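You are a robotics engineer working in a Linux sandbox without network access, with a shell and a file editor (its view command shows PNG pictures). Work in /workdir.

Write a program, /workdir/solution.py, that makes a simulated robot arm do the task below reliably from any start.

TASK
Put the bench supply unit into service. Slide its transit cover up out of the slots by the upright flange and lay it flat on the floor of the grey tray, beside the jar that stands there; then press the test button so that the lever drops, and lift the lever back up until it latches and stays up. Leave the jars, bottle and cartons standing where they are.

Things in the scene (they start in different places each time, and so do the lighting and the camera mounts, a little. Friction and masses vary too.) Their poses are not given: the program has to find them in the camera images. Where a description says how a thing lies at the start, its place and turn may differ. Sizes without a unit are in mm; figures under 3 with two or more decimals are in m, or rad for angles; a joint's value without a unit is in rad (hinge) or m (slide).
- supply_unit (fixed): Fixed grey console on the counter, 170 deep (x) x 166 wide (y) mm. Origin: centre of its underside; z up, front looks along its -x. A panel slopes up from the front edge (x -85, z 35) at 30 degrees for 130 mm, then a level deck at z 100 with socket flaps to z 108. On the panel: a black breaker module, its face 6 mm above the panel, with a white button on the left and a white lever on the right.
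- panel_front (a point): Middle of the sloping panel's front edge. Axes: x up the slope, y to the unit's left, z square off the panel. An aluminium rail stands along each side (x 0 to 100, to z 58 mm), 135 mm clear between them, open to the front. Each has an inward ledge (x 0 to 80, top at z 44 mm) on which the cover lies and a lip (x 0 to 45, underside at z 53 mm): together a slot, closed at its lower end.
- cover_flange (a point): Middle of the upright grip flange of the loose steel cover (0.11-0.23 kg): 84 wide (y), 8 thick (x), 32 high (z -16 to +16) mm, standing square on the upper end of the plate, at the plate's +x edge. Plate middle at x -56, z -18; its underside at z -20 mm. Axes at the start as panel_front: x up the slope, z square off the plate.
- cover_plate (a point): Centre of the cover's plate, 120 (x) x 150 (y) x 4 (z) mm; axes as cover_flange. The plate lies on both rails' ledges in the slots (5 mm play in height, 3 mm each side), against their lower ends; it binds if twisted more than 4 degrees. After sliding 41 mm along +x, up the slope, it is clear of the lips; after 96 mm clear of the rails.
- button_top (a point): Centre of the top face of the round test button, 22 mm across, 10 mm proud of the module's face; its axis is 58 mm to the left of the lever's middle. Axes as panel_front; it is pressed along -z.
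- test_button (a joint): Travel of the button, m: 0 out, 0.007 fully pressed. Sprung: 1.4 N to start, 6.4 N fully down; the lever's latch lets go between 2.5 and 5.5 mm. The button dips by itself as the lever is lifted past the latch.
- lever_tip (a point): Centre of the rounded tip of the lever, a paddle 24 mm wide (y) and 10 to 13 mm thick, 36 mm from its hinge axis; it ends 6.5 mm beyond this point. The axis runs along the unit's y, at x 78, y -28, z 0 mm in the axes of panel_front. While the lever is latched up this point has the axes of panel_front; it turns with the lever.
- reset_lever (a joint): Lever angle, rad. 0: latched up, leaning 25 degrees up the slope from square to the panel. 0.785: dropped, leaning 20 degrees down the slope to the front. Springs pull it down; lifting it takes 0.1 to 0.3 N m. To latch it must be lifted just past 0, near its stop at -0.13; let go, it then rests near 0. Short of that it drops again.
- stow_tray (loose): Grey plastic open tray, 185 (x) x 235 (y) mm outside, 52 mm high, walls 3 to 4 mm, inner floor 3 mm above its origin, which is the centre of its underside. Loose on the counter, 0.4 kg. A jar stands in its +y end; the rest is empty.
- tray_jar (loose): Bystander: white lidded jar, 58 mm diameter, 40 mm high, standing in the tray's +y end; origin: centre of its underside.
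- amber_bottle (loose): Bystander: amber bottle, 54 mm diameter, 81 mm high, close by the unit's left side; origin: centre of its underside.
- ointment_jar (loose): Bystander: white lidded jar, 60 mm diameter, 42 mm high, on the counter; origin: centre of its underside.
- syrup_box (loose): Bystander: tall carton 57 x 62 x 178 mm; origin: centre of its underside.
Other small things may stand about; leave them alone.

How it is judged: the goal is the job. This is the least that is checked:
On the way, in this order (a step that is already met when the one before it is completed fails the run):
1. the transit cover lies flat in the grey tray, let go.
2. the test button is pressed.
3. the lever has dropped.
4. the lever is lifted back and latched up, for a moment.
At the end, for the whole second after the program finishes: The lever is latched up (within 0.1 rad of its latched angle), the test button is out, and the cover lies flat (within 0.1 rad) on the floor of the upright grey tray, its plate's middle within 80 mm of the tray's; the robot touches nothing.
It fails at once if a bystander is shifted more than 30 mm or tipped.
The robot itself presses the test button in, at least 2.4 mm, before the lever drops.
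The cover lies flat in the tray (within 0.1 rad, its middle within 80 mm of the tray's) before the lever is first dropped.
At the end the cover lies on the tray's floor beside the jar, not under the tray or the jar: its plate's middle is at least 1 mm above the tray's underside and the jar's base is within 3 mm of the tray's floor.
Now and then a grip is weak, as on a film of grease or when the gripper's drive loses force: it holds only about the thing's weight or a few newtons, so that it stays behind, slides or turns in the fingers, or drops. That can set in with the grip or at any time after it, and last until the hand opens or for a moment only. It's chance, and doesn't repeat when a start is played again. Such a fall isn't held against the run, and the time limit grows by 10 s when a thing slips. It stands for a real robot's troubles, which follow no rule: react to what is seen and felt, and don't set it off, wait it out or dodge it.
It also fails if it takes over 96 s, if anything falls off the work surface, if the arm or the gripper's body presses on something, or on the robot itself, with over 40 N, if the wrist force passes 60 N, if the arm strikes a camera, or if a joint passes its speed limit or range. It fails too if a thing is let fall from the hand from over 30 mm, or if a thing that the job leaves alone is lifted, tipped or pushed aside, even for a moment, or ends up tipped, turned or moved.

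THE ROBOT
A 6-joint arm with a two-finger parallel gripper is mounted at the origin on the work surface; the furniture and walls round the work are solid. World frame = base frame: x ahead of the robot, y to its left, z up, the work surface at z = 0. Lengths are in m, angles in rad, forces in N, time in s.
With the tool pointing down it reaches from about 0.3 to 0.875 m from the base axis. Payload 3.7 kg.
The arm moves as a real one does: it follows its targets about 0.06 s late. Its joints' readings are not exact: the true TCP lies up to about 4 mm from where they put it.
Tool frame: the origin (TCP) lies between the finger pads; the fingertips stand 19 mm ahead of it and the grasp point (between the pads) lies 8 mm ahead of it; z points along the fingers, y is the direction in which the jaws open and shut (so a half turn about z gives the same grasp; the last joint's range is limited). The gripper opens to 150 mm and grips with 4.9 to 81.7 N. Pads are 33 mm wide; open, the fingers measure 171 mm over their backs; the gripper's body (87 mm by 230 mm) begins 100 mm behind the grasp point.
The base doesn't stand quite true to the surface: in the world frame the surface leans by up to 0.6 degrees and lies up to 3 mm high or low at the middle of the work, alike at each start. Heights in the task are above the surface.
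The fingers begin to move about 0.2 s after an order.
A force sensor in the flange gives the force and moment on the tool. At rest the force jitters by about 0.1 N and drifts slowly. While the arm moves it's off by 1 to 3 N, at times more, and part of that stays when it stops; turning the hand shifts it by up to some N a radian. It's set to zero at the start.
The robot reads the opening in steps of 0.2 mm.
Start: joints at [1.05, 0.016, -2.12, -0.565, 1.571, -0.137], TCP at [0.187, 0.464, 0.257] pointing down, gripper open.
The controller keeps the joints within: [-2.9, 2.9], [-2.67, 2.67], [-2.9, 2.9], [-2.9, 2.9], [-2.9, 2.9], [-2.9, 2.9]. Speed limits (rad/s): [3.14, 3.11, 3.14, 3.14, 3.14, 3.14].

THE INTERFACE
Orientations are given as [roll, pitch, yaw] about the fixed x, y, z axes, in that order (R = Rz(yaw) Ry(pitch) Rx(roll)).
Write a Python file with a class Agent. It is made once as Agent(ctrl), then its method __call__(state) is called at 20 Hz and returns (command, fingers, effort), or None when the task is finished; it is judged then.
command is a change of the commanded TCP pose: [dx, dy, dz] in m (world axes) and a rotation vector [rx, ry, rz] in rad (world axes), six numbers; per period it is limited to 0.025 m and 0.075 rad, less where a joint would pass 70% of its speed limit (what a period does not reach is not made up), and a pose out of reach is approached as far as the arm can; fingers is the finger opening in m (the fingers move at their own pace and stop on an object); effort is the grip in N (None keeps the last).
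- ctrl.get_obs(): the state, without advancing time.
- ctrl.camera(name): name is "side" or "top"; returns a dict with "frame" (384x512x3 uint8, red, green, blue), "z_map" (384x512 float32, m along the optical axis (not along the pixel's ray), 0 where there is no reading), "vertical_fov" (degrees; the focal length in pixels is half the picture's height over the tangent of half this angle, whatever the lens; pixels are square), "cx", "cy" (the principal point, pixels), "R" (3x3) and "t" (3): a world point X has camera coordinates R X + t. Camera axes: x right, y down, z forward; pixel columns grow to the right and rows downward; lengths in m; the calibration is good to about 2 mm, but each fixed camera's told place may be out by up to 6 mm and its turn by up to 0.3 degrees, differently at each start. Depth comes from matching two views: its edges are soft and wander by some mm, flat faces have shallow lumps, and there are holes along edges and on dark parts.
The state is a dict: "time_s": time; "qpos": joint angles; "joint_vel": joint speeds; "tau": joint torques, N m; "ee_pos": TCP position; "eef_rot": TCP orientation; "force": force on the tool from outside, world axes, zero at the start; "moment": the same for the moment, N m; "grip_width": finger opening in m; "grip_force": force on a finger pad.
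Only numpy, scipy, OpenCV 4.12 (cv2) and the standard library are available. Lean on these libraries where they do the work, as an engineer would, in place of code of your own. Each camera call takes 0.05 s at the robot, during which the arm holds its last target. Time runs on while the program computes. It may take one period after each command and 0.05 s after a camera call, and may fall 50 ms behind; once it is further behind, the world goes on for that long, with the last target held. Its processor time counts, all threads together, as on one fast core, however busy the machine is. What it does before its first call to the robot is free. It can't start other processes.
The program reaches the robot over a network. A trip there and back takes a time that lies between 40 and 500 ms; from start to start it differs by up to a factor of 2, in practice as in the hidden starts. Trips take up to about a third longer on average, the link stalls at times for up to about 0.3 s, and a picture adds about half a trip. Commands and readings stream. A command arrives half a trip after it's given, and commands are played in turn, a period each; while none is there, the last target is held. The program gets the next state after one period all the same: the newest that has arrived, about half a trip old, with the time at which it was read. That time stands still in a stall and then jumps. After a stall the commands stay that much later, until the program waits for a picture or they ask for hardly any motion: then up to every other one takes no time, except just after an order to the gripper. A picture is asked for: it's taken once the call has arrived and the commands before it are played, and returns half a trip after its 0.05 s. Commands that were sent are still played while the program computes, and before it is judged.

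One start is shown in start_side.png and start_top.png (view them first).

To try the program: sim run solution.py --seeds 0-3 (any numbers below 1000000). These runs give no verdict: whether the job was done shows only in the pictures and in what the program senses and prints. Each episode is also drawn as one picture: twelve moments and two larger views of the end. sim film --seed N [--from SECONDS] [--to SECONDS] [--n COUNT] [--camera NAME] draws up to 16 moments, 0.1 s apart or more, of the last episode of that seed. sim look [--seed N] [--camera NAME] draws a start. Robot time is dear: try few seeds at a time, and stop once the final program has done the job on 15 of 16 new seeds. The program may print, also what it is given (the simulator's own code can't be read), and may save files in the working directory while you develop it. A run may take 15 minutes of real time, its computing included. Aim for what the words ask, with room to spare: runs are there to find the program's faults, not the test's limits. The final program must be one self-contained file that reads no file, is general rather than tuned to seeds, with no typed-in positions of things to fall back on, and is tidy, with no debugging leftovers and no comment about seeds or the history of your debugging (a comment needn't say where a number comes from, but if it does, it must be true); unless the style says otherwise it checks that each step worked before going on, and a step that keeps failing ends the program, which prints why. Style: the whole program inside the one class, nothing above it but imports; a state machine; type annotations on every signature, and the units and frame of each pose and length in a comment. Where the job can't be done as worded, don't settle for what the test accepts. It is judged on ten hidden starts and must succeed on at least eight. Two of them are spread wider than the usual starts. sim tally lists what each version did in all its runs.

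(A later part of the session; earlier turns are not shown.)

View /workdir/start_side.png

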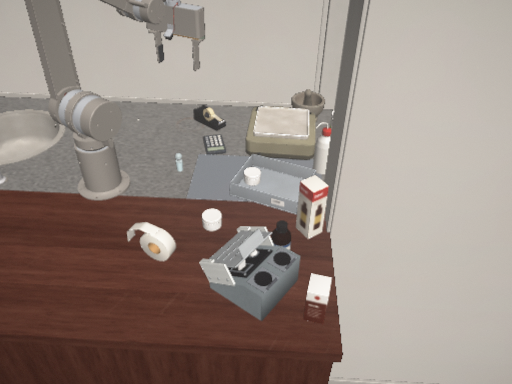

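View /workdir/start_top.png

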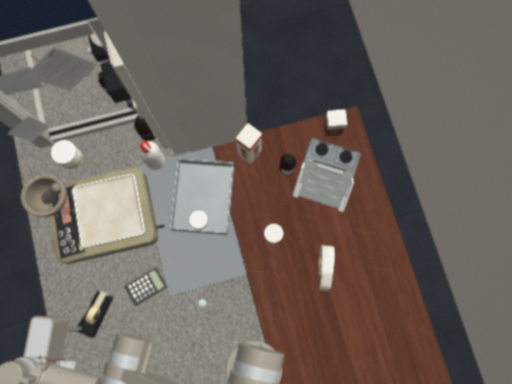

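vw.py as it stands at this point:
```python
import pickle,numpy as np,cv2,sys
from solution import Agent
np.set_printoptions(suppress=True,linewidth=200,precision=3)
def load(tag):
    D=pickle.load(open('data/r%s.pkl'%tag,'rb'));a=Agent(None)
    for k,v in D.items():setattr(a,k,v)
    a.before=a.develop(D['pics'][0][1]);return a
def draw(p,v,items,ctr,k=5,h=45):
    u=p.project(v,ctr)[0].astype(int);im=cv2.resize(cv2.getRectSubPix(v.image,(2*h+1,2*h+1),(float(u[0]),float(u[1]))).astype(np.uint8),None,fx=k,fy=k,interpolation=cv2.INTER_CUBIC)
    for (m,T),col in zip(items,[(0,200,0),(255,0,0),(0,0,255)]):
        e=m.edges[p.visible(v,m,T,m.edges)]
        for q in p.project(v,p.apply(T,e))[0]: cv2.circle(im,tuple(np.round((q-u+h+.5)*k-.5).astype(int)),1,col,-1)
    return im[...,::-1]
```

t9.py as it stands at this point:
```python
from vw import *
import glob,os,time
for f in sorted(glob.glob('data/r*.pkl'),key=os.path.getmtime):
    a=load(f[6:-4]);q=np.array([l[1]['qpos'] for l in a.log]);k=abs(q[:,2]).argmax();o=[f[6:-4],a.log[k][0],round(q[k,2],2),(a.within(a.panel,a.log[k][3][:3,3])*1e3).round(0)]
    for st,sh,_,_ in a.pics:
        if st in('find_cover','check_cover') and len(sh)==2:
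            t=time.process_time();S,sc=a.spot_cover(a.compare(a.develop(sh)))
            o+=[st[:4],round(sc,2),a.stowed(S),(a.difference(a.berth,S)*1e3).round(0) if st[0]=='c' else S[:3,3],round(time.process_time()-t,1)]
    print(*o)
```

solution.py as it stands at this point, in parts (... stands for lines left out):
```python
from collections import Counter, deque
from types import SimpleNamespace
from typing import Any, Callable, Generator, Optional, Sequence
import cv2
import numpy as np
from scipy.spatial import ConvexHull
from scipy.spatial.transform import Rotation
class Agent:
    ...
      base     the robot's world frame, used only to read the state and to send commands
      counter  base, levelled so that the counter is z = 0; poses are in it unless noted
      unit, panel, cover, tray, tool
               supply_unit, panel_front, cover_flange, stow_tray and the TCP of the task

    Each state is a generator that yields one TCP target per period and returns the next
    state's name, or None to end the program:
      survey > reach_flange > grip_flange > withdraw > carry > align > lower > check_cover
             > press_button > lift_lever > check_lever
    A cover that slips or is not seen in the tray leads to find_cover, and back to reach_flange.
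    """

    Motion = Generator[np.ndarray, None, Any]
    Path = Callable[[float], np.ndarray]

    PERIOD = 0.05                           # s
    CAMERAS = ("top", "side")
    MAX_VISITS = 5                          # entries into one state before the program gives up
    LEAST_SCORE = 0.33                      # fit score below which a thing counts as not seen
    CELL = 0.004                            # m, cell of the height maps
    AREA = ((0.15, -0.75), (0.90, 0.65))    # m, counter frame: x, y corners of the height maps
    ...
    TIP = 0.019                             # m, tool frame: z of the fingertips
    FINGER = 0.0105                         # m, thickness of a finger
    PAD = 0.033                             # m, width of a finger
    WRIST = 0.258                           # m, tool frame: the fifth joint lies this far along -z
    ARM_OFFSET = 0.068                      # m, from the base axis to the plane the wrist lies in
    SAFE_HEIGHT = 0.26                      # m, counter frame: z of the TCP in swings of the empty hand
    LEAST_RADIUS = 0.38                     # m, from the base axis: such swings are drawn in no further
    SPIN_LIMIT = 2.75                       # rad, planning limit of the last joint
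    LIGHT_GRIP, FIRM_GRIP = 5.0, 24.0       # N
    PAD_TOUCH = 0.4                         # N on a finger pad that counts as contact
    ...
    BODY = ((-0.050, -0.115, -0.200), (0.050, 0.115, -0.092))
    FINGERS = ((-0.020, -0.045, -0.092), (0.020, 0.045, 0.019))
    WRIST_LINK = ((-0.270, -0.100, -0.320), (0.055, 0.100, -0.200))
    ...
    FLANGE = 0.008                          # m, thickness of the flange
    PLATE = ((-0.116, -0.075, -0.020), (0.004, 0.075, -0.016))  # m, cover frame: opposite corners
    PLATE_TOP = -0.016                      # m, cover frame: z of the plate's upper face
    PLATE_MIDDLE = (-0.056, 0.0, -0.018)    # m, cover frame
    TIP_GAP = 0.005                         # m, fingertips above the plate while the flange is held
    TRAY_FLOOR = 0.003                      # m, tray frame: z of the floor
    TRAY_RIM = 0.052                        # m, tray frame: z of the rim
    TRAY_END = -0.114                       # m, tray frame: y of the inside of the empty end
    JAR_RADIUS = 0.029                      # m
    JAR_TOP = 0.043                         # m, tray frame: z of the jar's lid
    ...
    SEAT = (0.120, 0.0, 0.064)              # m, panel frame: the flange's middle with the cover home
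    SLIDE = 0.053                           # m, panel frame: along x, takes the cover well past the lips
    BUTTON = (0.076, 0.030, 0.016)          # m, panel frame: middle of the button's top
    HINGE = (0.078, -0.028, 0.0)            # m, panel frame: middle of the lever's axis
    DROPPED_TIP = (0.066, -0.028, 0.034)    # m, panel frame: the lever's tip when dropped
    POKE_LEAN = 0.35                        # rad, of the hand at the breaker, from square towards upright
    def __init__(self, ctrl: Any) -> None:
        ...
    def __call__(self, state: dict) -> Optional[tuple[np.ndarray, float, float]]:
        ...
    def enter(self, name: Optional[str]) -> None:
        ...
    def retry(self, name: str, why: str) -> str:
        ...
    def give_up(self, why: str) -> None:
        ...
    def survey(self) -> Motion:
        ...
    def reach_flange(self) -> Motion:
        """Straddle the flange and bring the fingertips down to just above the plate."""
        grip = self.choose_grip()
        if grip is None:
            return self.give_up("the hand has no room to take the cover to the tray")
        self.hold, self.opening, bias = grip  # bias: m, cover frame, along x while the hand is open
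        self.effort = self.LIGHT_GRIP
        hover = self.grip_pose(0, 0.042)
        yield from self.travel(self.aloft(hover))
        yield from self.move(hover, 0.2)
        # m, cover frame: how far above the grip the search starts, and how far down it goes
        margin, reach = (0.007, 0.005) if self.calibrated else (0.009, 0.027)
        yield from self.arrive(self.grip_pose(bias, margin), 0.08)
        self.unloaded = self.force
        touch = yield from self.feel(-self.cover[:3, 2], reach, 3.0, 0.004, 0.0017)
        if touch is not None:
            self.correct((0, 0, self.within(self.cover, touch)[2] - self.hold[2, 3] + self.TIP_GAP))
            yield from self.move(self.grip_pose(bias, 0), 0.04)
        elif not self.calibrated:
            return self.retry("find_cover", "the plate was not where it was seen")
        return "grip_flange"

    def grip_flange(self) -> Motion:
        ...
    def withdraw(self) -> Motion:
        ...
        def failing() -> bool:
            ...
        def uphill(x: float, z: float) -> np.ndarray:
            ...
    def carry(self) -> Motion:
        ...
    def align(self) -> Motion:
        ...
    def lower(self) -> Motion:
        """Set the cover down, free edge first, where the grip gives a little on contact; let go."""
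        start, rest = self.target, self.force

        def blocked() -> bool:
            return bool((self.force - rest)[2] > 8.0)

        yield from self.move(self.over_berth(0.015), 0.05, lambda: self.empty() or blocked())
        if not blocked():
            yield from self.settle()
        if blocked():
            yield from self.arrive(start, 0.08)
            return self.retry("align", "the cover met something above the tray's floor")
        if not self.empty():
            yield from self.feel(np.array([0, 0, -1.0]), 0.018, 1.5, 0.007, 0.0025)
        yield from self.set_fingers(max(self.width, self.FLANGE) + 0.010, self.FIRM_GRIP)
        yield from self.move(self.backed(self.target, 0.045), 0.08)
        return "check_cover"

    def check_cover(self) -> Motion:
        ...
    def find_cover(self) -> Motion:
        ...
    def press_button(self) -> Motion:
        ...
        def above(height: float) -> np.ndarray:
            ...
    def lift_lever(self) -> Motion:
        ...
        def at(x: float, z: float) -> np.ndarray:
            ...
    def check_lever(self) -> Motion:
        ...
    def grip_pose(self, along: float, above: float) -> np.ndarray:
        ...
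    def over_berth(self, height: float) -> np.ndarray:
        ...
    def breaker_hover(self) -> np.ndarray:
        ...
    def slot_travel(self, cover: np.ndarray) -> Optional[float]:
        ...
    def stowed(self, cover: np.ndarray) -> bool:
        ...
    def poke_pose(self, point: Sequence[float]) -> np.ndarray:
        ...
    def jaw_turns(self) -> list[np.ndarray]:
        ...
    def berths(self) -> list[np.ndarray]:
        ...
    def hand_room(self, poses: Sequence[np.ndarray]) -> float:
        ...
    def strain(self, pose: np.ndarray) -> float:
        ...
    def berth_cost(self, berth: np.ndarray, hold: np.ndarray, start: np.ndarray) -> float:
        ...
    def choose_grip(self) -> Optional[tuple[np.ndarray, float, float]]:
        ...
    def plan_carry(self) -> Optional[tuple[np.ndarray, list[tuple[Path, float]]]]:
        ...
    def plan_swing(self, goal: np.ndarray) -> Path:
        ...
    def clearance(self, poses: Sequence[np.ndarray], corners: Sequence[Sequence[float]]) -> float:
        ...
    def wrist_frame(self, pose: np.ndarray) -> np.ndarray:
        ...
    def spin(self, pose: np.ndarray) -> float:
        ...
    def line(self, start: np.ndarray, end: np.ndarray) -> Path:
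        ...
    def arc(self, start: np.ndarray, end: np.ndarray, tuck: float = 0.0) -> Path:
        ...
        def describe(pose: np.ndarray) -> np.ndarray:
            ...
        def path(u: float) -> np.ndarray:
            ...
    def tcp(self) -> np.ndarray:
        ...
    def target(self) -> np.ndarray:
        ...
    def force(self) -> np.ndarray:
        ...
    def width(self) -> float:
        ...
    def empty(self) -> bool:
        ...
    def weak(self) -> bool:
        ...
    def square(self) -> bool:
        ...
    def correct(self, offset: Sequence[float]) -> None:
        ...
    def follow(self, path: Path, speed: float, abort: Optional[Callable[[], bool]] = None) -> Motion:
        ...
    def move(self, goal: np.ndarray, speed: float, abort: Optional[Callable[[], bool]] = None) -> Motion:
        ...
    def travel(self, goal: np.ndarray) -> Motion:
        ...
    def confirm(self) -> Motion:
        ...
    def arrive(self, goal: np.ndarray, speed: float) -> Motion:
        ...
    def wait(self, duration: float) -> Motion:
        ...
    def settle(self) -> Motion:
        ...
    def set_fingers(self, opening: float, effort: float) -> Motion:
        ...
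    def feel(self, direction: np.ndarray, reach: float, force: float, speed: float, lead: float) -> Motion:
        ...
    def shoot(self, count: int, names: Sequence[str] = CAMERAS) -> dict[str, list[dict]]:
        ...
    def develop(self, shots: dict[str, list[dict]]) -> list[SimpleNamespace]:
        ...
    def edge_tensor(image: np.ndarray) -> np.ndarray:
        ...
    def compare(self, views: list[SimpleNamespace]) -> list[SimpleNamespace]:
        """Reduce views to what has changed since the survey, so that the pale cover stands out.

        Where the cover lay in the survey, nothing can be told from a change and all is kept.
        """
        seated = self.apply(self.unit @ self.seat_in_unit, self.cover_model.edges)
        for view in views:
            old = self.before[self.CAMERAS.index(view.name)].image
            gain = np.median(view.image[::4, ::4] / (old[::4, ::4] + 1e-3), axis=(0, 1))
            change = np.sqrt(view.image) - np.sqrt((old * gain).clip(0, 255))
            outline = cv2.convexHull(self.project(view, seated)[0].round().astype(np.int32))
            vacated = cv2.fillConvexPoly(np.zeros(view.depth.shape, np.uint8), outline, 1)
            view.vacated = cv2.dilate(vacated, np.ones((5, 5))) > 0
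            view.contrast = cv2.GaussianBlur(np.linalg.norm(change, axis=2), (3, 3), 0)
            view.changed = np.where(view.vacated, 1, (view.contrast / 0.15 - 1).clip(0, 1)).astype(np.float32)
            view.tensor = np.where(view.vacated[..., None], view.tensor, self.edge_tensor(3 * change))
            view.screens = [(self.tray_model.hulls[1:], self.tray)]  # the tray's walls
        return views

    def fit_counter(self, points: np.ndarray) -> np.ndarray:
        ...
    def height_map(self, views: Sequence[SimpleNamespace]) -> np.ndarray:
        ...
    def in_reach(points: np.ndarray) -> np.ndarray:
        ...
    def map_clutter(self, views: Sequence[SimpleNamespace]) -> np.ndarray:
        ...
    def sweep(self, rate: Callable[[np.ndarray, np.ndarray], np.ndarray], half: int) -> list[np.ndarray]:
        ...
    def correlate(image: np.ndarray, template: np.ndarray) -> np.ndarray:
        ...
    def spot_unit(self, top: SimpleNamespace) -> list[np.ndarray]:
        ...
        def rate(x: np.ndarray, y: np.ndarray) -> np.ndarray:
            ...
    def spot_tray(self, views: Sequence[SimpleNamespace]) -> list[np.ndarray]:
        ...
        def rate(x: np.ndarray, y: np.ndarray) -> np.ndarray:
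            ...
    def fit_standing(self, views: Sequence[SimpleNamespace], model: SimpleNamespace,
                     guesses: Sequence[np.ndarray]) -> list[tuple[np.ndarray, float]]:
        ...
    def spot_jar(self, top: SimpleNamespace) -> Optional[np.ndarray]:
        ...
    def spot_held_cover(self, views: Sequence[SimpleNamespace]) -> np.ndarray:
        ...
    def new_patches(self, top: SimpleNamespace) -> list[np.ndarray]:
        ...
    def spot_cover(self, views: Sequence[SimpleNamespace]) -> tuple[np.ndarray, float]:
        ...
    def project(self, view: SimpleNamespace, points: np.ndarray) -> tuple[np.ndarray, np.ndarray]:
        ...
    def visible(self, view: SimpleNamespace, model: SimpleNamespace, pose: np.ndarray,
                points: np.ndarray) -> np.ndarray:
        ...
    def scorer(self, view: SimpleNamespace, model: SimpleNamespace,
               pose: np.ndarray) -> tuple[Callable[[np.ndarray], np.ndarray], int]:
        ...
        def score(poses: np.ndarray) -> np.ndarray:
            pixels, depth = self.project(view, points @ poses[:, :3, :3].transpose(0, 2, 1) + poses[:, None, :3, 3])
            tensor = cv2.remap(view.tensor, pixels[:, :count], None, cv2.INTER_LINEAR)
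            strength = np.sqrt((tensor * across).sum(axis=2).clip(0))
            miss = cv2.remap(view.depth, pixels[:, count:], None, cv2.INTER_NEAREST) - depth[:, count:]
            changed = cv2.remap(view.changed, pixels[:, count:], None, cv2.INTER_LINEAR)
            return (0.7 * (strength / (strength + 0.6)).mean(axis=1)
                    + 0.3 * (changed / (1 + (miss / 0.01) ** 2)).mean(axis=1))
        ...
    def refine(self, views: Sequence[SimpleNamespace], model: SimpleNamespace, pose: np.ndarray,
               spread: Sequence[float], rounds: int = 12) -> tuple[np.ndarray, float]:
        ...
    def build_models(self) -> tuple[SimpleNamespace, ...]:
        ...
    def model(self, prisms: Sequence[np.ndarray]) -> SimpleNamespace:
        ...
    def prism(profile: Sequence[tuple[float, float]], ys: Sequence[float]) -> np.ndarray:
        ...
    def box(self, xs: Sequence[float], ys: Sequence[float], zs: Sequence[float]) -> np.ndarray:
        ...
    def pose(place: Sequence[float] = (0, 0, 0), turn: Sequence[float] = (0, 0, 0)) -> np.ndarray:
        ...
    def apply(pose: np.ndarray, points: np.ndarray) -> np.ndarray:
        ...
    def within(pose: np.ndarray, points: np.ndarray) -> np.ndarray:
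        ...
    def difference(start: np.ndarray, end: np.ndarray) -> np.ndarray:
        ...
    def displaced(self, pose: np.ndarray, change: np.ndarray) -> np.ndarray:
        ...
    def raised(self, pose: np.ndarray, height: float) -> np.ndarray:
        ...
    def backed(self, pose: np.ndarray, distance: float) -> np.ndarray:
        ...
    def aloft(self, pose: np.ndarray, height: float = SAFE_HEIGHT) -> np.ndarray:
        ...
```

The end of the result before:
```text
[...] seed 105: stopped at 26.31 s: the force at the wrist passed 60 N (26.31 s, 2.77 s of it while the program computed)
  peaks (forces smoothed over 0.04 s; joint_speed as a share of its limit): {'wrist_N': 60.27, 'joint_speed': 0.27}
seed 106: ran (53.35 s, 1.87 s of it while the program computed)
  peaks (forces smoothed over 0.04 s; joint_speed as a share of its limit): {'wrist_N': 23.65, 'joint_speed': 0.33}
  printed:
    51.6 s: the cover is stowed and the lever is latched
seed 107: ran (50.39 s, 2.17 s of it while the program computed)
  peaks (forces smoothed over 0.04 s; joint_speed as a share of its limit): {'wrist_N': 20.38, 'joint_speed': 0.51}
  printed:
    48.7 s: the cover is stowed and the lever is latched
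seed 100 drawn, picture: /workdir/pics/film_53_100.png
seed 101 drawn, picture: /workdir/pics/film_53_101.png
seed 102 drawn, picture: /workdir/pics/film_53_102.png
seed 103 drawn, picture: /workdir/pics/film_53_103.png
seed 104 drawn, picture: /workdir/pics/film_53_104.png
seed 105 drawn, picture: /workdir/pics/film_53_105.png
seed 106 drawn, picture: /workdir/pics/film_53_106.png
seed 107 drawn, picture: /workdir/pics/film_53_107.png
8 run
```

```bash
cd /workdir; sim film --seed 105 --from 21.5 --to 26.3 --n 16
```

View /workdir/pics/film_53_105.png

```text
picture: /workdir/pics/part_1_105.png
```

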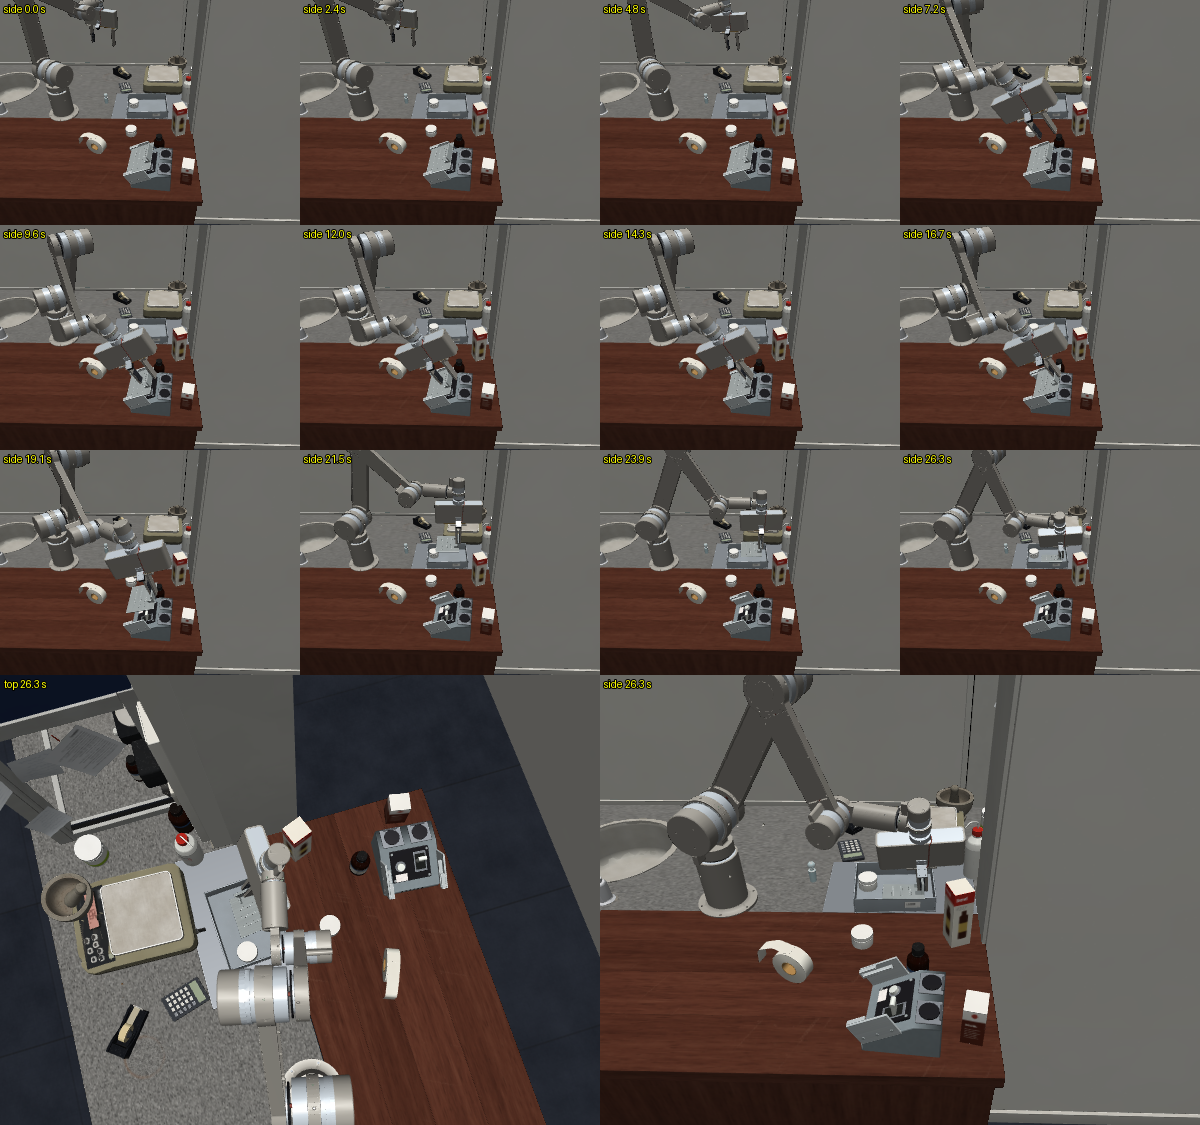

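View /workdir/pics/part_1_105.png

```bash
cd /workdir; (cat solution.py wrap.txt; cat <<'E'
_B2=Agent
class Agent(_B2):
    def enter(s,n): _B2.enter(s,None if n=='lower' else n)
E
) > dev.py; sim run dev.py --seeds 105 | tee o1.txt
cat > t10.py <<'E'
from vw import *
a=load(sys.argv[1]);st,sh,tcp,hold=a.pics[1];V=a.compare(a.develop(sh));E=tcp@np.linalg.inv(hold)
S,q=a.refine(V,a.cover_model,E,(.002,.005,0,0,0,0),9);d=lambda X:a.difference(np.eye(4),np.linalg.inv(E)@X)*1e3;print(d(S),q);r=[draw(a,V[0],[],S[:3,3],6,40),draw(a,V[0],[(a.cover_model,S)],S[:3,3],6,40)]
for t in(-.3,0,.3):
    X,q=a.refine(V,a.cover_model,S@a.pose((0,0,-.008),(t,0,0)),(0,.004,.006,.08,0,0),9);print(d(X),q,a.scorer(V[0],a.cover_model,X)[1]);r.append(draw(a,V[0],[(a.cover_model,X)],S[:3,3],6,40))
print(d(tcp@np.linalg.inv(a.hold)))
cv2.imwrite('pics/a.png',np.hstack(r))
E
python3 t10.py $(grep -o 'TAG [0-9]*' o1.txt | cut -c5-)
```

View /workdir/pics/a.png

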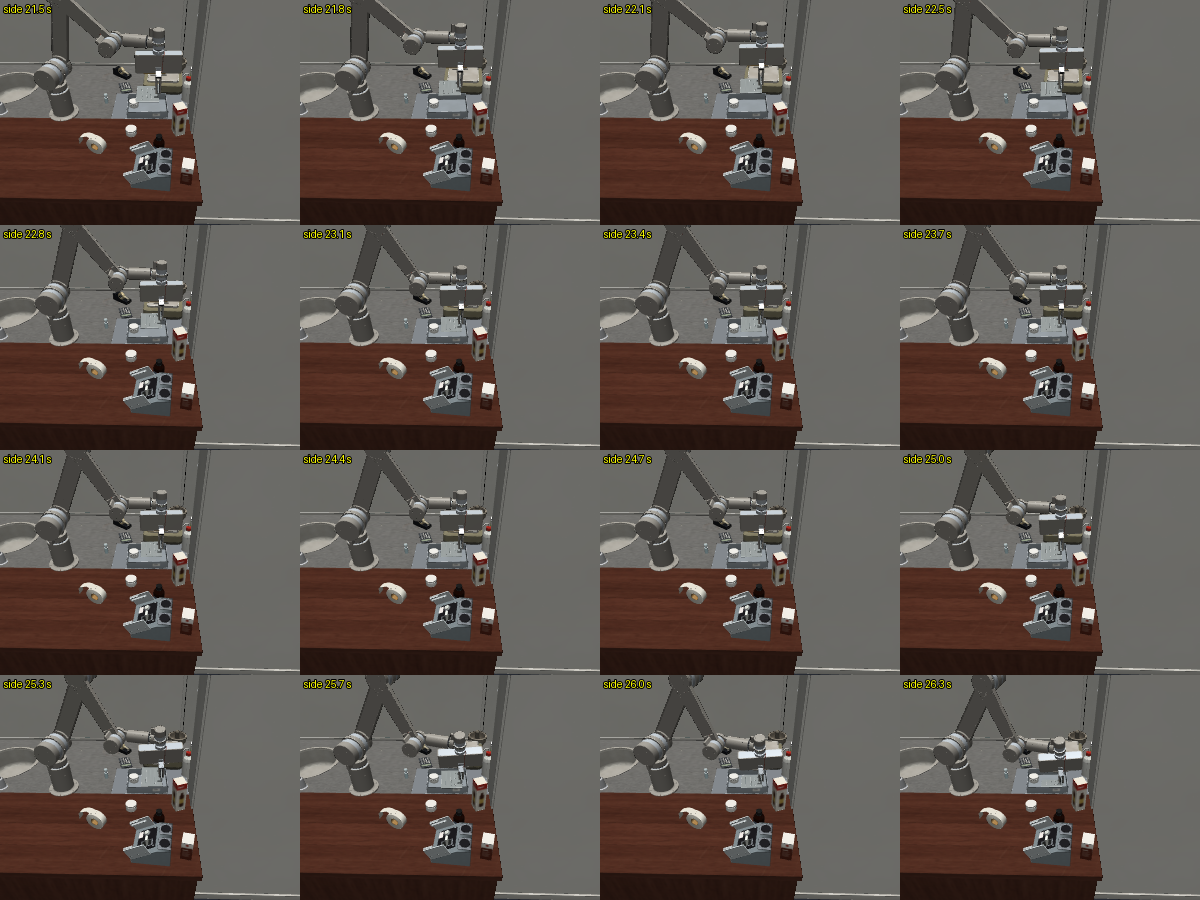

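```text
seed 105: ran (27.0 s, 2.38 s of it while the program computed)
  peaks (forces smoothed over 0.04 s; joint_speed as a share of its limit): {'wrist_N': 15.31, 'joint_speed': 0.27}
  printed:
    TAG 23550026 reach_flange 0.0, grip_flange 12.9, withdraw 15.0, carry 18.1, align 23.7, None 25.5
    qmax [1.05 0.65 2.17 1.54 1.98 2.39] jar [0.035 0.082] unit [ 0.541 -0.449] tray [0.502 0.038]
seed 105 drawn, picture: /workdir/pics/film_54_105.png
1 run
[-0.616 -0.462  0.    -0.    -0.     0.   ] 0.660088180650473
[  -0.616   34.135   -2.46  -315.688   -0.      -0.   ] 0.7493327537209284 131
[ -0.616  -0.24   -2.26  -41.669  -0.      0.   ] 0.6734588340743929 144
[ -0.616  -0.35   -2.175 -41.695  -0.      0.   ] 0.6726920250590068 144
[  -0.85    19.924    3.825 -363.476   -0.      -0.   ]
```

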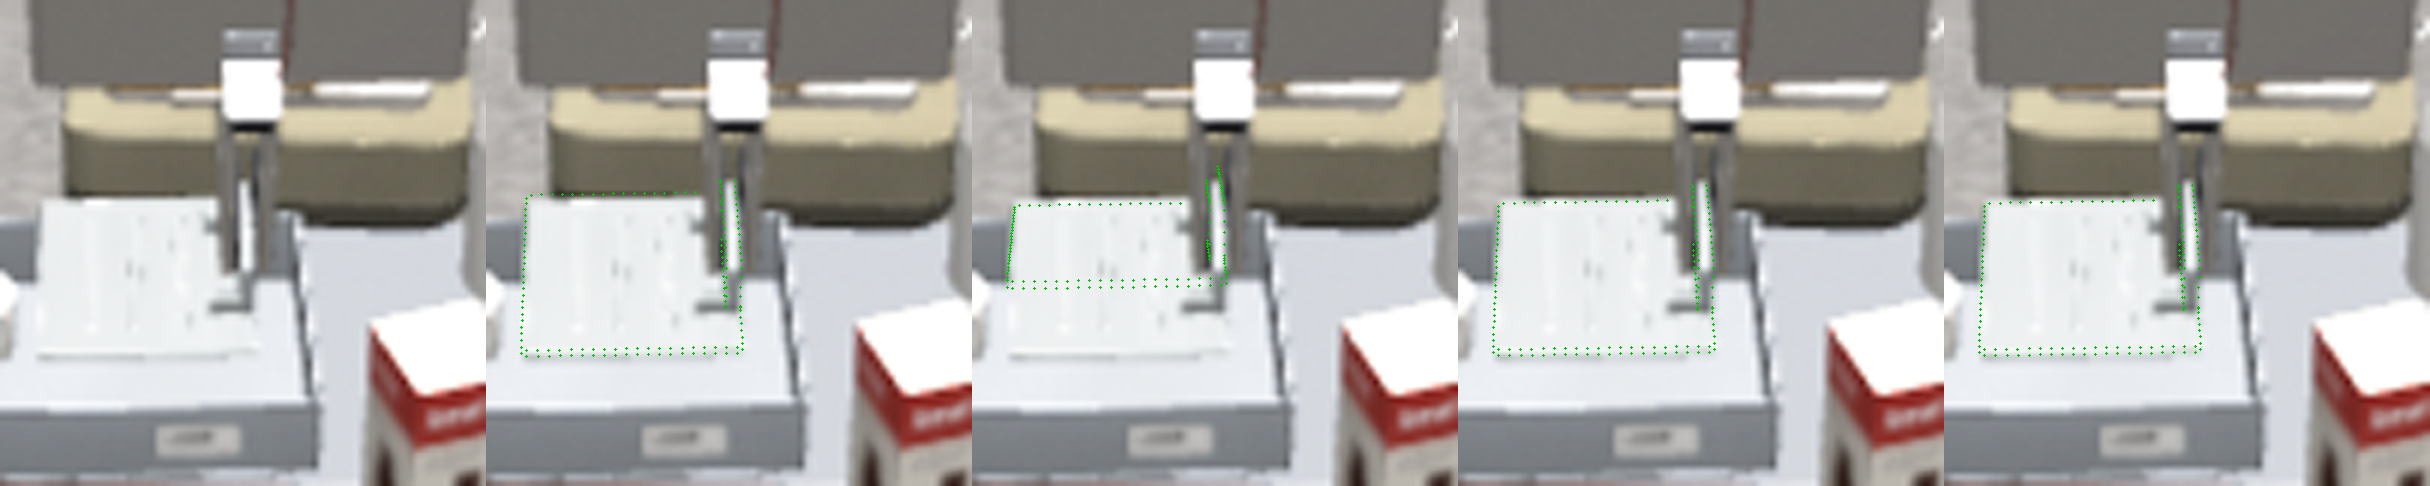

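```bash
cd /workdir; python3 - <<'E'
s=open('solution.py').read()
def rep(a,b):
    global s
    assert s.count(a)==1,a
    s=s.replace(a,b)
rep("""            view.tensor = np.where(view.vacated[..., None], view.tensor, self.edge_tensor(3 * change))
""","""            # The change also shows edges that are now covered; keep those that are in the picture.
            fresh = self.edge_tensor(change)
            present = view.tensor[..., ::2].sum(axis=2) / (fresh[..., ::2].sum(axis=2) + 1e-9)
            view.tensor = np.where(view.vacated[..., None], view.tensor, 9 * fresh * present.clip(0, 1)[..., None])
""")
rep("0.3 * (changed / (1 +","0.3 * ((1 + changed) / 2 / (1 +")
open('solution.py','w').write(s)
E
cat > t11.py <<'E'
from vw import *
import glob,os,time
def dep(a,v,T):
    f=a.cover_model.faces;f=f[a.visible(v,a.cover_model,T,f)];px,z=a.project(v,a.apply(T,f));m=cv2.remap(v.depth,px[None],None,0)[0]
    return round(float(np.median(abs(m-z)))*1e3,1)
for f in sorted(glob.glob('data/r*.pkl'),key=os.path.getmtime):
    a=load(f[6:-4]);o=[f[6:-4]]
    for st,sh,tcp,hold in a.pics:
        if st=='align':
            V=a.compare(a.develop(sh));E=tcp@np.linalg.inv(hold);d=lambda X:(a.difference(np.eye(4),np.linalg.inv(E)@X)*1e3).round(0)[:4]
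            S,q=a.refine(V,a.cover_model,E,(.002,.005,0,0,0,0),9)
            R=sorted([a.refine(V,a.cover_model,S@a.pose((0,0,-.008),(t,0,0)),(0,.004,.006,.08,0,0),9) for t in(-.3,0,.3)],key=lambda r:-r[1])
            far=[round(r[1]-q,2) for r in R if abs(d(r[0])[3])>120]
            o+=[d(S)[:2],round(q,2),dep(a,V[0],S),d(R[0][0]),round(R[0][1]-q,3),dep(a,V[0],R[0][0]),far]
        if st=='check_cover':
            V=a.compare(a.develop(sh));S,q=a.refine(V,a.cover_model,a.berth,(0.005, 0.005, 0.002, 0.03, 0.03, 0.03));o+=['stow',round(q,2),(a.difference(a.berth,S)*1e3).round(0)]
            o+=[round(a.refine(a.compare(a.develop(a.pics[0][1])),a.cover_model,a.berth,(0.005, 0.005, 0.002, 0.03, 0.03, 0.03),4)[1],2)]
        if st=='find_cover':
            S,q=a.spot_cover(a.compare(a.develop(sh)));o+=['find',round(q,2),S[:3,3]]
    print(*o)
E
OMP_NUM_THREADS=1 python3 t11.py
```

```text
11708722 [-1. -5.] 0.75 2.9 [-1. -6. -0. 25.] 0.008 2.8 [] stow 0.67 [ -1.  -1.  -3.   2. -34.  -7.] 0.12
11551781 [-2. -0.] 0.65 5.2 [-2. -1. -2. 36.] 0.01 4.4 [] stow 0.64 [ -1.   5.  -5.  49.  21. -38.] 0.12
32763244 [0. 2.] 0.68 5.4 [  0.   2.  -1. -29.] 0.009 5.4 [] stow 0.54 [  1.  -2.  -1. -48.  42.  -7.] 0.12
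32740187 [ 3. -1.] 0.64 8.8 [ 3. -1. -1. -6.] 0.008 7.3 [] stow 0.53 [ 1.  1. -2. 28. 31.  4.] 0.12
32801551 [ 0. -3.] 0.7 6.5 [ 0. -3. -0.  2.] 0.001 6.5 [] stow 0.65 [-2.  2.  2. 31.  6. 16.] 0.12
32709682 [2. 2.] 0.64 4.3 [ 2.  2.  0. -9.] 0.001 4.4 [] stow 0.55 [ 1. -0.  4. 48. 16. -5.] 0.12
83465020 [3. 1.] 0.73 3.3 [ 3.  2. -0. -8.] 0.003 3.1 [] stow 0.69 [ 0. -3. -1. -4. 15.  3.] 0.12
32089041 find 0.72 [ 0.537 -0.449  0.044] [ 3. -0.] 0.66 5.0 [ 3. -1. -0. 18.] 0.009 4.4 [] stow 0.68 [-0.  0. -7. 63. 16. 13.] 0.12
56679369 find 0.71 [ 0.564 -0.455  0.125] [ 7. -7.] 0.63 4.6 [ 7. -7.  0. -2.] -0.0 4.4 [] stow 0.48 [  1.   6.   0. -23.   3.  35.] 0.12
37836494 [1. 1.] 0.75 2.6 [ 1.  1. -0.  9.] 0.005 2.7 [] stow 0.68 [ 1. -2. -1. -3.  4. 14.] 0.12
37412879 [3. 1.] 0.64 4.9 [3. 1. 0. 4.] 0.007 4.3 [] stow 0.68 [ 0.  2. -2.  8. 19.  5.] 0.12
37766851 [-6. -9.] 0.66 4.2 [-6. -7.  0. -5.] -0.0 4.1 [] stow 0.58 [ -2.   2.  -1.   6.   8. -11.] 0.12
37693791 [ 3. -3.] 0.66 3.6 [ 3. -3. -1. 23.] 0.006 3.5 [] stow 0.58 [ -0.   1.  -2. -41.  11.  10.] 0.12
78254179 [-3. -5.] 0.69 7.8 [-3. -5. -1. 24.] 0.003 6.4 [] stow 0.64 [ 1.  2. -3. 47. -2.  6.] 0.12
80983948 [ 2. -2.] 0.65 9.4 [ 2. -2. -0. -2.] 0.0 9.5 [] stow 0.66 [ 0.  0. -2. 26.  2. 13.] 0.12
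33383405 [4. 2.] 0.66 4.0 [ 4.  2. -1. 14.] 0.002 4.1 [] stow 0.54 [  5.   3.  -1. -21.  18.   5.] 0.12
33253371 [-4.  6.] 0.62 4.9 [-4.  4. -1. 51.] 0.013 4.6 [] stow 0.64 [  0.   2.  -2. -31.   8.  17.] 0.12
33123835 [1. 0.] 0.66 3.6 [ 1.  0. -0.  8.] 0.0 3.9 [] stow 0.59 [ 1.  1. -1.  0. -1.  8.] 0.12
33605470 [ -1. -11.] 0.74 4.3 [ -1. -12.  -1.  38.] 0.017 3.6 [] stow 0.67 [ -2.   1.   1. -22.  12.  16.] 0.12
75393797 [  6. -11.] 0.66 4.1 [  6. -11.  -1.  29.] 0.003 3.9 [] stow 0.6 [-1.  3. -0. 20. 31.  3.] 0.12
77112707 [ 10. -13.] 0.72 4.3 [ 10. -13.   1. -17.] 0.002 3.8 [] stow 0.6 [ -2.   6.  -2. -44. -16.   6.] 0.12
79658682 [-3. -6.] 0.7 5.7 [-3. -2. -2. -6.] 0.012 4.3 [] stow 0.62 [-0.  2. -1. -4. 26.  6.] 0.11
93809773 [ 3. -3.] 0.63 3.8 [ 3. -3.  1.  5.] 0.001 3.1 [] stow 0.48 [ 2. -3. -2. -1. 18. 23.] 0.12
23823705 find 0.81 [ 0.451 -0.096  0.049]
15504162 find 0.55 [ 0.41  -0.422  0.151] [ 3. -7.] 0.66 3.5 [ 3. -8. -1. 16.] 0.006 3.2 [] stow 0.66 [ -1.  -1.  -1.   9. -21.  12.] 0.12
20867145 [5. 4.] 0.75 4.8 [ 5.  4. -0.  7.] -0.003 4.7 [] stow 0.64 [ -1.   2.  -4.  32. -18.  -2.] 0.12
18072062 find 0.82 [ 0.456 -0.109  0.047] [0. 1.] 0.73 4.6 [ 0.  0. -1. 32.] 0.013 4.3 [] stow 0.66 [ -1.   0.   1. -14.   5.   1.] 0.12
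6996409 [ 2. -8.] 0.56 11.1 [   2.   -8.  -10. -136.] 0.091 4.8 [0.09, 0.09, 0.09] stow 0.62 [ 2.  4. -2.  2. 18. -5.] 0.12
55757743 [ 3. -3.] 0.74 5.6 [  3.  -3.   1. -18.] 0.004 5.0 [] stow 0.65 [  0.   4.  -2. -15.  40.  -3.] 0.12
52824867 [2. 1.] 0.69 3.9 [  2.  -0.  -1. -29.] 0.008 3.5 [] stow 0.56 [  0.  -0.  -2. -43.   0.  -9.] 0.12
23550026 [-1. -0.] 0.67 7.2 [ -1.   1.  -3. -34.] 0.014 5.6 []
```

```bash
cd /workdir; awk 'length>120' solution.py; sim run solution.py --seeds 105 | grep -v drawn; sim run solution.py --seeds 200-207 | grep -v drawn
```

```text
seed 105: ran (55.43 s, 1.73 s of it while the program computed)
  peaks (forces smoothed over 0.04 s; joint_speed as a share of its limit): {'wrist_N': 18.73, 'joint_speed': 0.31}
  printed:
    53.6 s: the cover is stowed and the lever is latched
1 run
seed 200: ran (53.17 s, 1.84 s of it while the program computed)
  peaks (forces smoothed over 0.04 s; joint_speed as a share of its limit): {'wrist_N': 24.33, 'joint_speed': 0.42}
  printed:
    51.3 s: the cover is stowed and the lever is latched
seed 201: ran (58.65 s, 1.88 s of it while the program computed)
  peaks (forces smoothed over 0.04 s; joint_speed as a share of its limit): {'wrist_N': 19.86, 'joint_speed': 0.4}
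  printed:
    16.0 s: the grip is weak; going to 'grip_flange'
    19.6 s: the grip is weak; going to 'grip_flange'
    56.9 s: the cover is stowed and the lever is latched
seed 202: ran (66.03 s, 2.63 s of it while the program computed)
  peaks (forces smoothed over 0.04 s; joint_speed as a share of its limit): {'wrist_N': 25.81, 'joint_speed': 0.35}
  printed:
    64.0 s: the cover is stowed and the lever is latched
seed 203: ran (55.88 s, 2.86 s of it while the program computed)
  peaks (forces smoothed over 0.04 s; joint_speed as a share of its limit): {'wrist_N': 32.74, 'joint_speed': 0.44}
  printed:
    53.9 s: the cover is stowed and the lever is latched
seed 204: ran (62.56 s, 2.21 s of it while the program computed)
  peaks (forces smoothed over 0.04 s; joint_speed as a share of its limit): {'wrist_N': 23.14, 'joint_speed': 0.34}
  printed:
    60.6 s: the cover is stowed and the lever is latched
seed 205: ran (55.72 s, 2.55 s of it while the program computed)
  peaks (forces smoothed over 0.04 s; joint_speed as a share of its limit): {'wrist_N': 30.81, 'joint_speed': 0.43}
  printed:
    53.8 s: the cover is stowed and the lever is latched
seed 206: ran (54.62 s, 1.61 s of it while the program computed)
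  peaks (forces smoothed over 0.04 s; joint_speed as a share of its limit): {'wrist_N': 32.6, 'joint_speed': 0.43}
  printed:
    52.7 s: the cover is stowed and the lever is latched
seed 207: ran (51.68 s, 2.71 s of it while the program computed)
  peaks (forces smoothed over 0.04 s; joint_speed as a share of its limit): {'wrist_N': 23.72, 'joint_speed': 0.43}
  printed:
    49.9 s: the cover is stowed and the lever is latched
8 run
```

```bash
cd /workdir; sim run solution.py --seeds 208-215 | grep -v drawn; python3 - <<'E'
import cv2,glob,numpy as np
g=lambda s:cv2.imread(sorted(glob.glob('pics/film_*_%d.png'%s))[-1])
for n,b in(('a',200),('b',208)):
    t=[g(s)[675:] for s in range(b,b+8)];t=[np.hstack([x[90:370,130:520],x[120:400,760:1080]]) for x in t]+[np.zeros((280,710,3),np.uint8)]
    cv2.imwrite('pics/%s.png'%n,np.vstack([np.hstack(t[i:i+3]) for i in(0,3,6)]))
E
```

View /workdir/pics/a.png

View /workdir/pics/b.png

```text
seed 208: ran (54.4 s, 2.65 s of it while the program computed)
  peaks (forces smoothed over 0.04 s; joint_speed as a share of its limit): {'wrist_N': 36.27, 'joint_speed': 0.37}
  printed:
    52.5 s: the cover is stowed and the lever is latched
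seed 209: ran (63.65 s, 1.55 s of it while the program computed)
  peaks (forces smoothed over 0.04 s; joint_speed as a share of its limit): {'wrist_N': 35.43, 'joint_speed': 0.33}
  printed:
    61.7 s: the cover is stowed and the lever is latched
seed 210: ran (54.56 s, 2.21 s of it while the program computed)
  peaks (forces smoothed over 0.04 s; joint_speed as a share of its limit): {'wrist_N': 36.68, 'joint_speed': 0.32}
  printed:
    52.7 s: the cover is stowed and the lever is latched
seed 211: ran (53.91 s, 1.69 s of it while the program computed)
  peaks (forces smoothed over 0.04 s; joint_speed as a share of its limit): {'wrist_N': 29.17, 'joint_speed': 0.47}
  printed:
    52.2 s: the cover is stowed and the lever is latched
seed 212: ran (59.45 s, 2.05 s of it while the program computed)
  peaks (forces smoothed over 0.04 s; joint_speed as a share of its limit): {'wrist_N': 24.9, 'joint_speed': 0.33}
  printed:
    57.5 s: the cover is stowed and the lever is latched
seed 213: ran (58.7 s, 1.55 s of it while the program computed)
  peaks (forces smoothed over 0.04 s; joint_speed as a share of its limit): {'wrist_N': 35.29, 'joint_speed': 0.34}
  printed:
    56.6 s: the cover is stowed and the lever is latched
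seed 214: ran (63.52 s, 1.74 s of it while the program computed)
  peaks (forces smoothed over 0.04 s; joint_speed as a share of its limit): {'wrist_N': 24.55, 'joint_speed': 0.4}
  printed:
    19.3 s: the grip is weak; going to 'grip_flange'
    61.5 s: the cover is stowed and the lever is latched
seed 215: ran (55.9 s, 2.56 s of it while the program computed)
  peaks (forces smoothed over 0.04 s; joint_speed as a share of its limit): {'wrist_N': 30.59, 'joint_speed': 0.48}
  printed:
    54.1 s: the cover is stowed and the lever is latched
8 run
```

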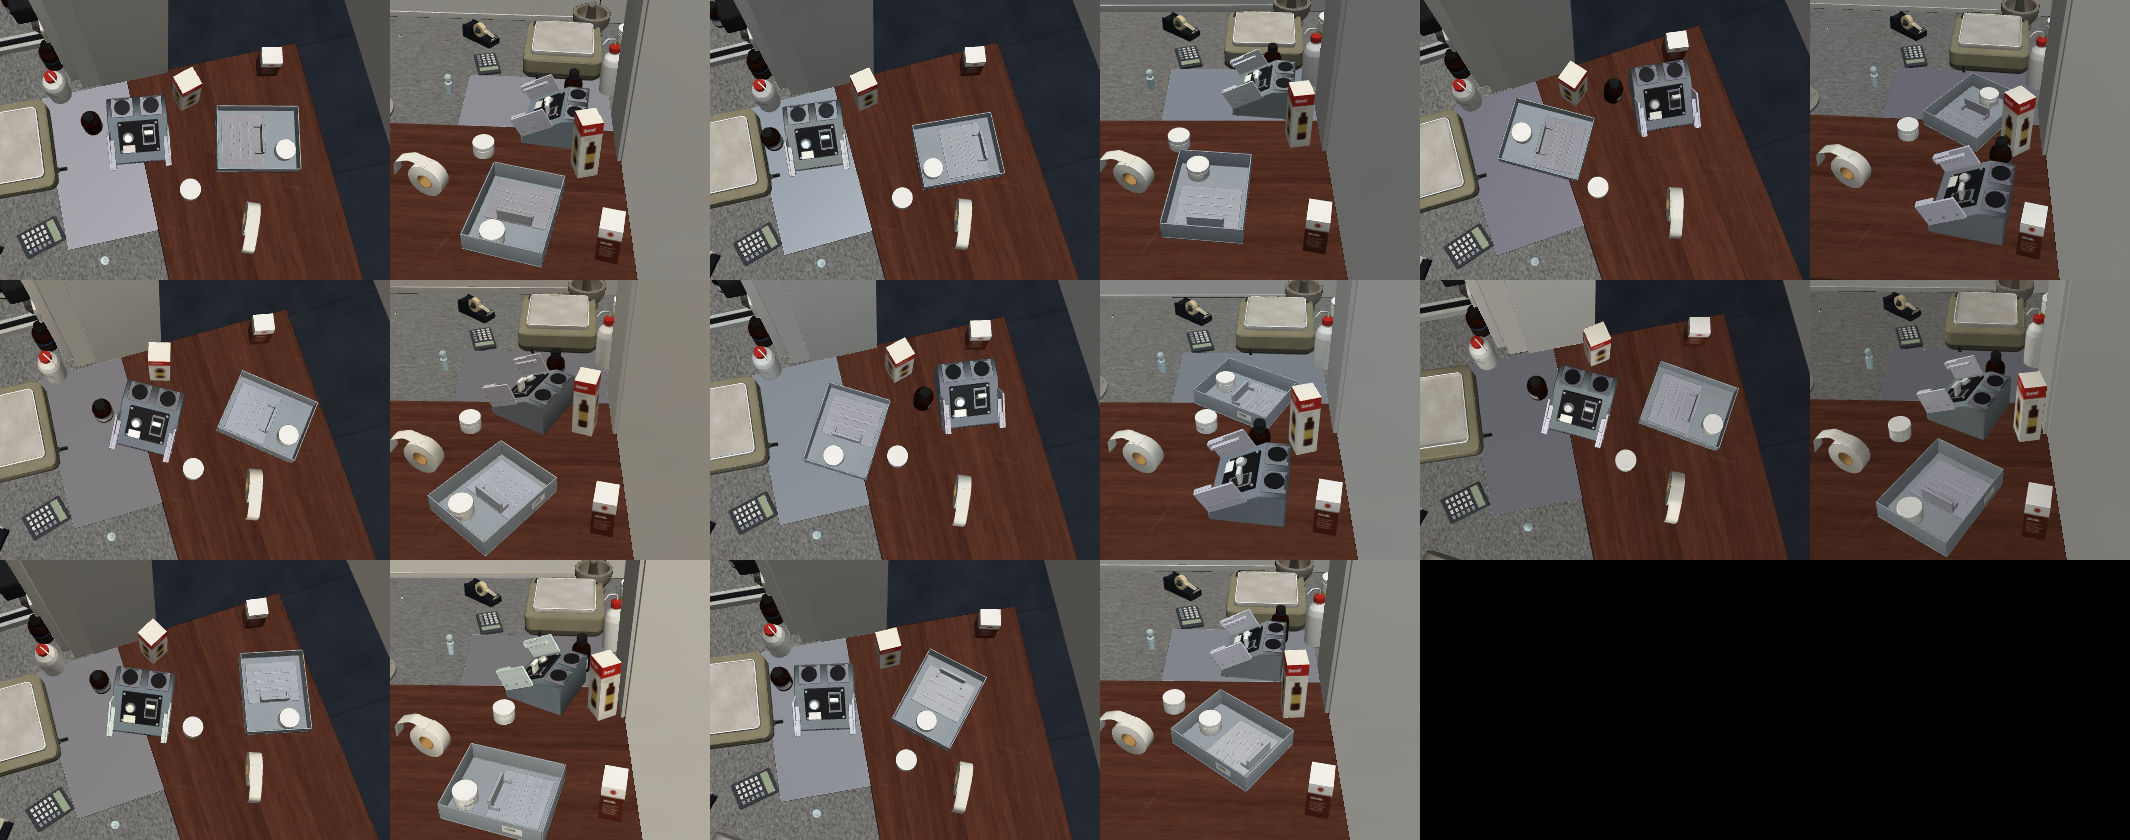

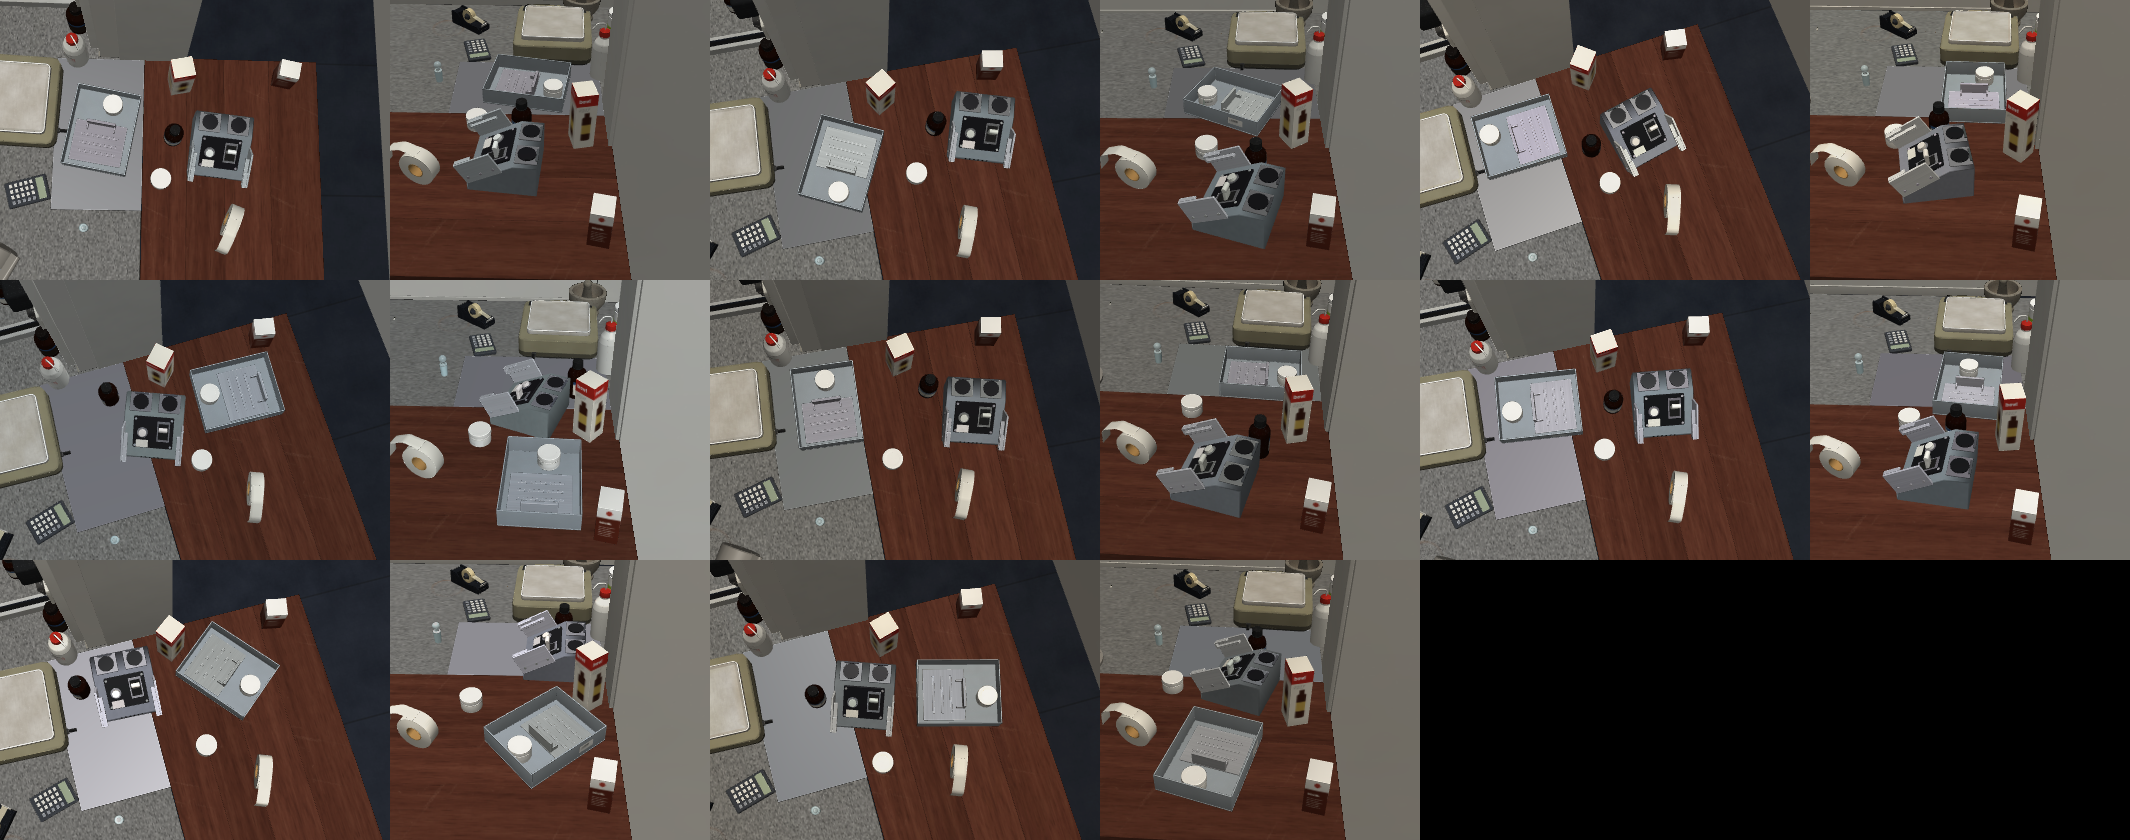

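```bash
cd /workdir; python3 - <<'E'
import ast
t=ast.parse(open('solution.py').read());print([type(n).__name__ for n in t.body])
src=open('solution.py').read()
for f in ast.walk(t):
    if isinstance(f,ast.FunctionDef):
        if f.returns is None or any(a.annotation is None and a.arg!='self' for a in f.args.args):print('unannotated',f.name)
        if src.count(f.name)<2:print('unused',f.name)
E
grep -niE "seed|debug|open\(|pickle" solution.py; sim tally | tail -30
```

```text
['ImportFrom', 'ImportFrom', 'ImportFrom', 'Import', 'Import', 'ImportFrom', 'ImportFrom', 'ClassDef']
unused __init__
unused __call__
versions 1-9: 29 runs
version 10, dev.py: 8 runs, on seeds 14-21; peak wrist force 33 N, highest fall 0 mm, largest shift of a thing to be left alone 0 mm
version 11, drop.py: 1 runs, on seeds 22; peak wrist force 18 N, highest fall 70 mm, largest shift of a thing to be left alone 15 mm
version 12, drop2.py: 1 runs, on seeds 23; peak wrist force 31 N, highest fall 100 mm, largest shift of a thing to be left alone 1 mm
version 13, drop3.py: 1 runs, on seeds 24; peak wrist force 20 N, highest fall 0 mm, largest shift of a thing to be left alone 0 mm
version 14, drop2.py: 1 runs, on seeds 23; peak wrist force 32 N, highest fall 0 mm, largest shift of a thing to be left alone 0 mm
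version 15, drop.py: 1 runs, on seeds 22; peak wrist force 31 N, highest fall 73 mm, largest shift of a thing to be left alone 17 mm
version 16, drop2.py: 1 runs, on seeds 25; peak wrist force 25 N, highest fall 0 mm, largest shift of a thing to be left alone 0 mm
version 17, drop2.py: 1 runs, on seeds 27; peak wrist force 31 N, highest fall 0 mm, largest shift of a thing to be left alone 0 mm
version 18, drop.py: 1 runs, on seeds 26; peak wrist force 34 N, highest fall 0 mm, largest shift of a thing to be left alone 0 mm
version 19, solution.py: 8 runs, on seeds 100-107; peak wrist force 60 N, highest fall 0 mm, largest shift of a thing to be left alone 0 mm
version 20, dev.py: 1 runs, on seeds 105; peak wrist force 15 N, highest fall 0 mm, largest shift of a thing to be left alone 0 mm
version 21, solution.py as it stands: 17 runs, on seeds 105,200-215; peak wrist force 37 N, highest fall 0 mm, largest shift of a thing to be left alone 0 mm
```

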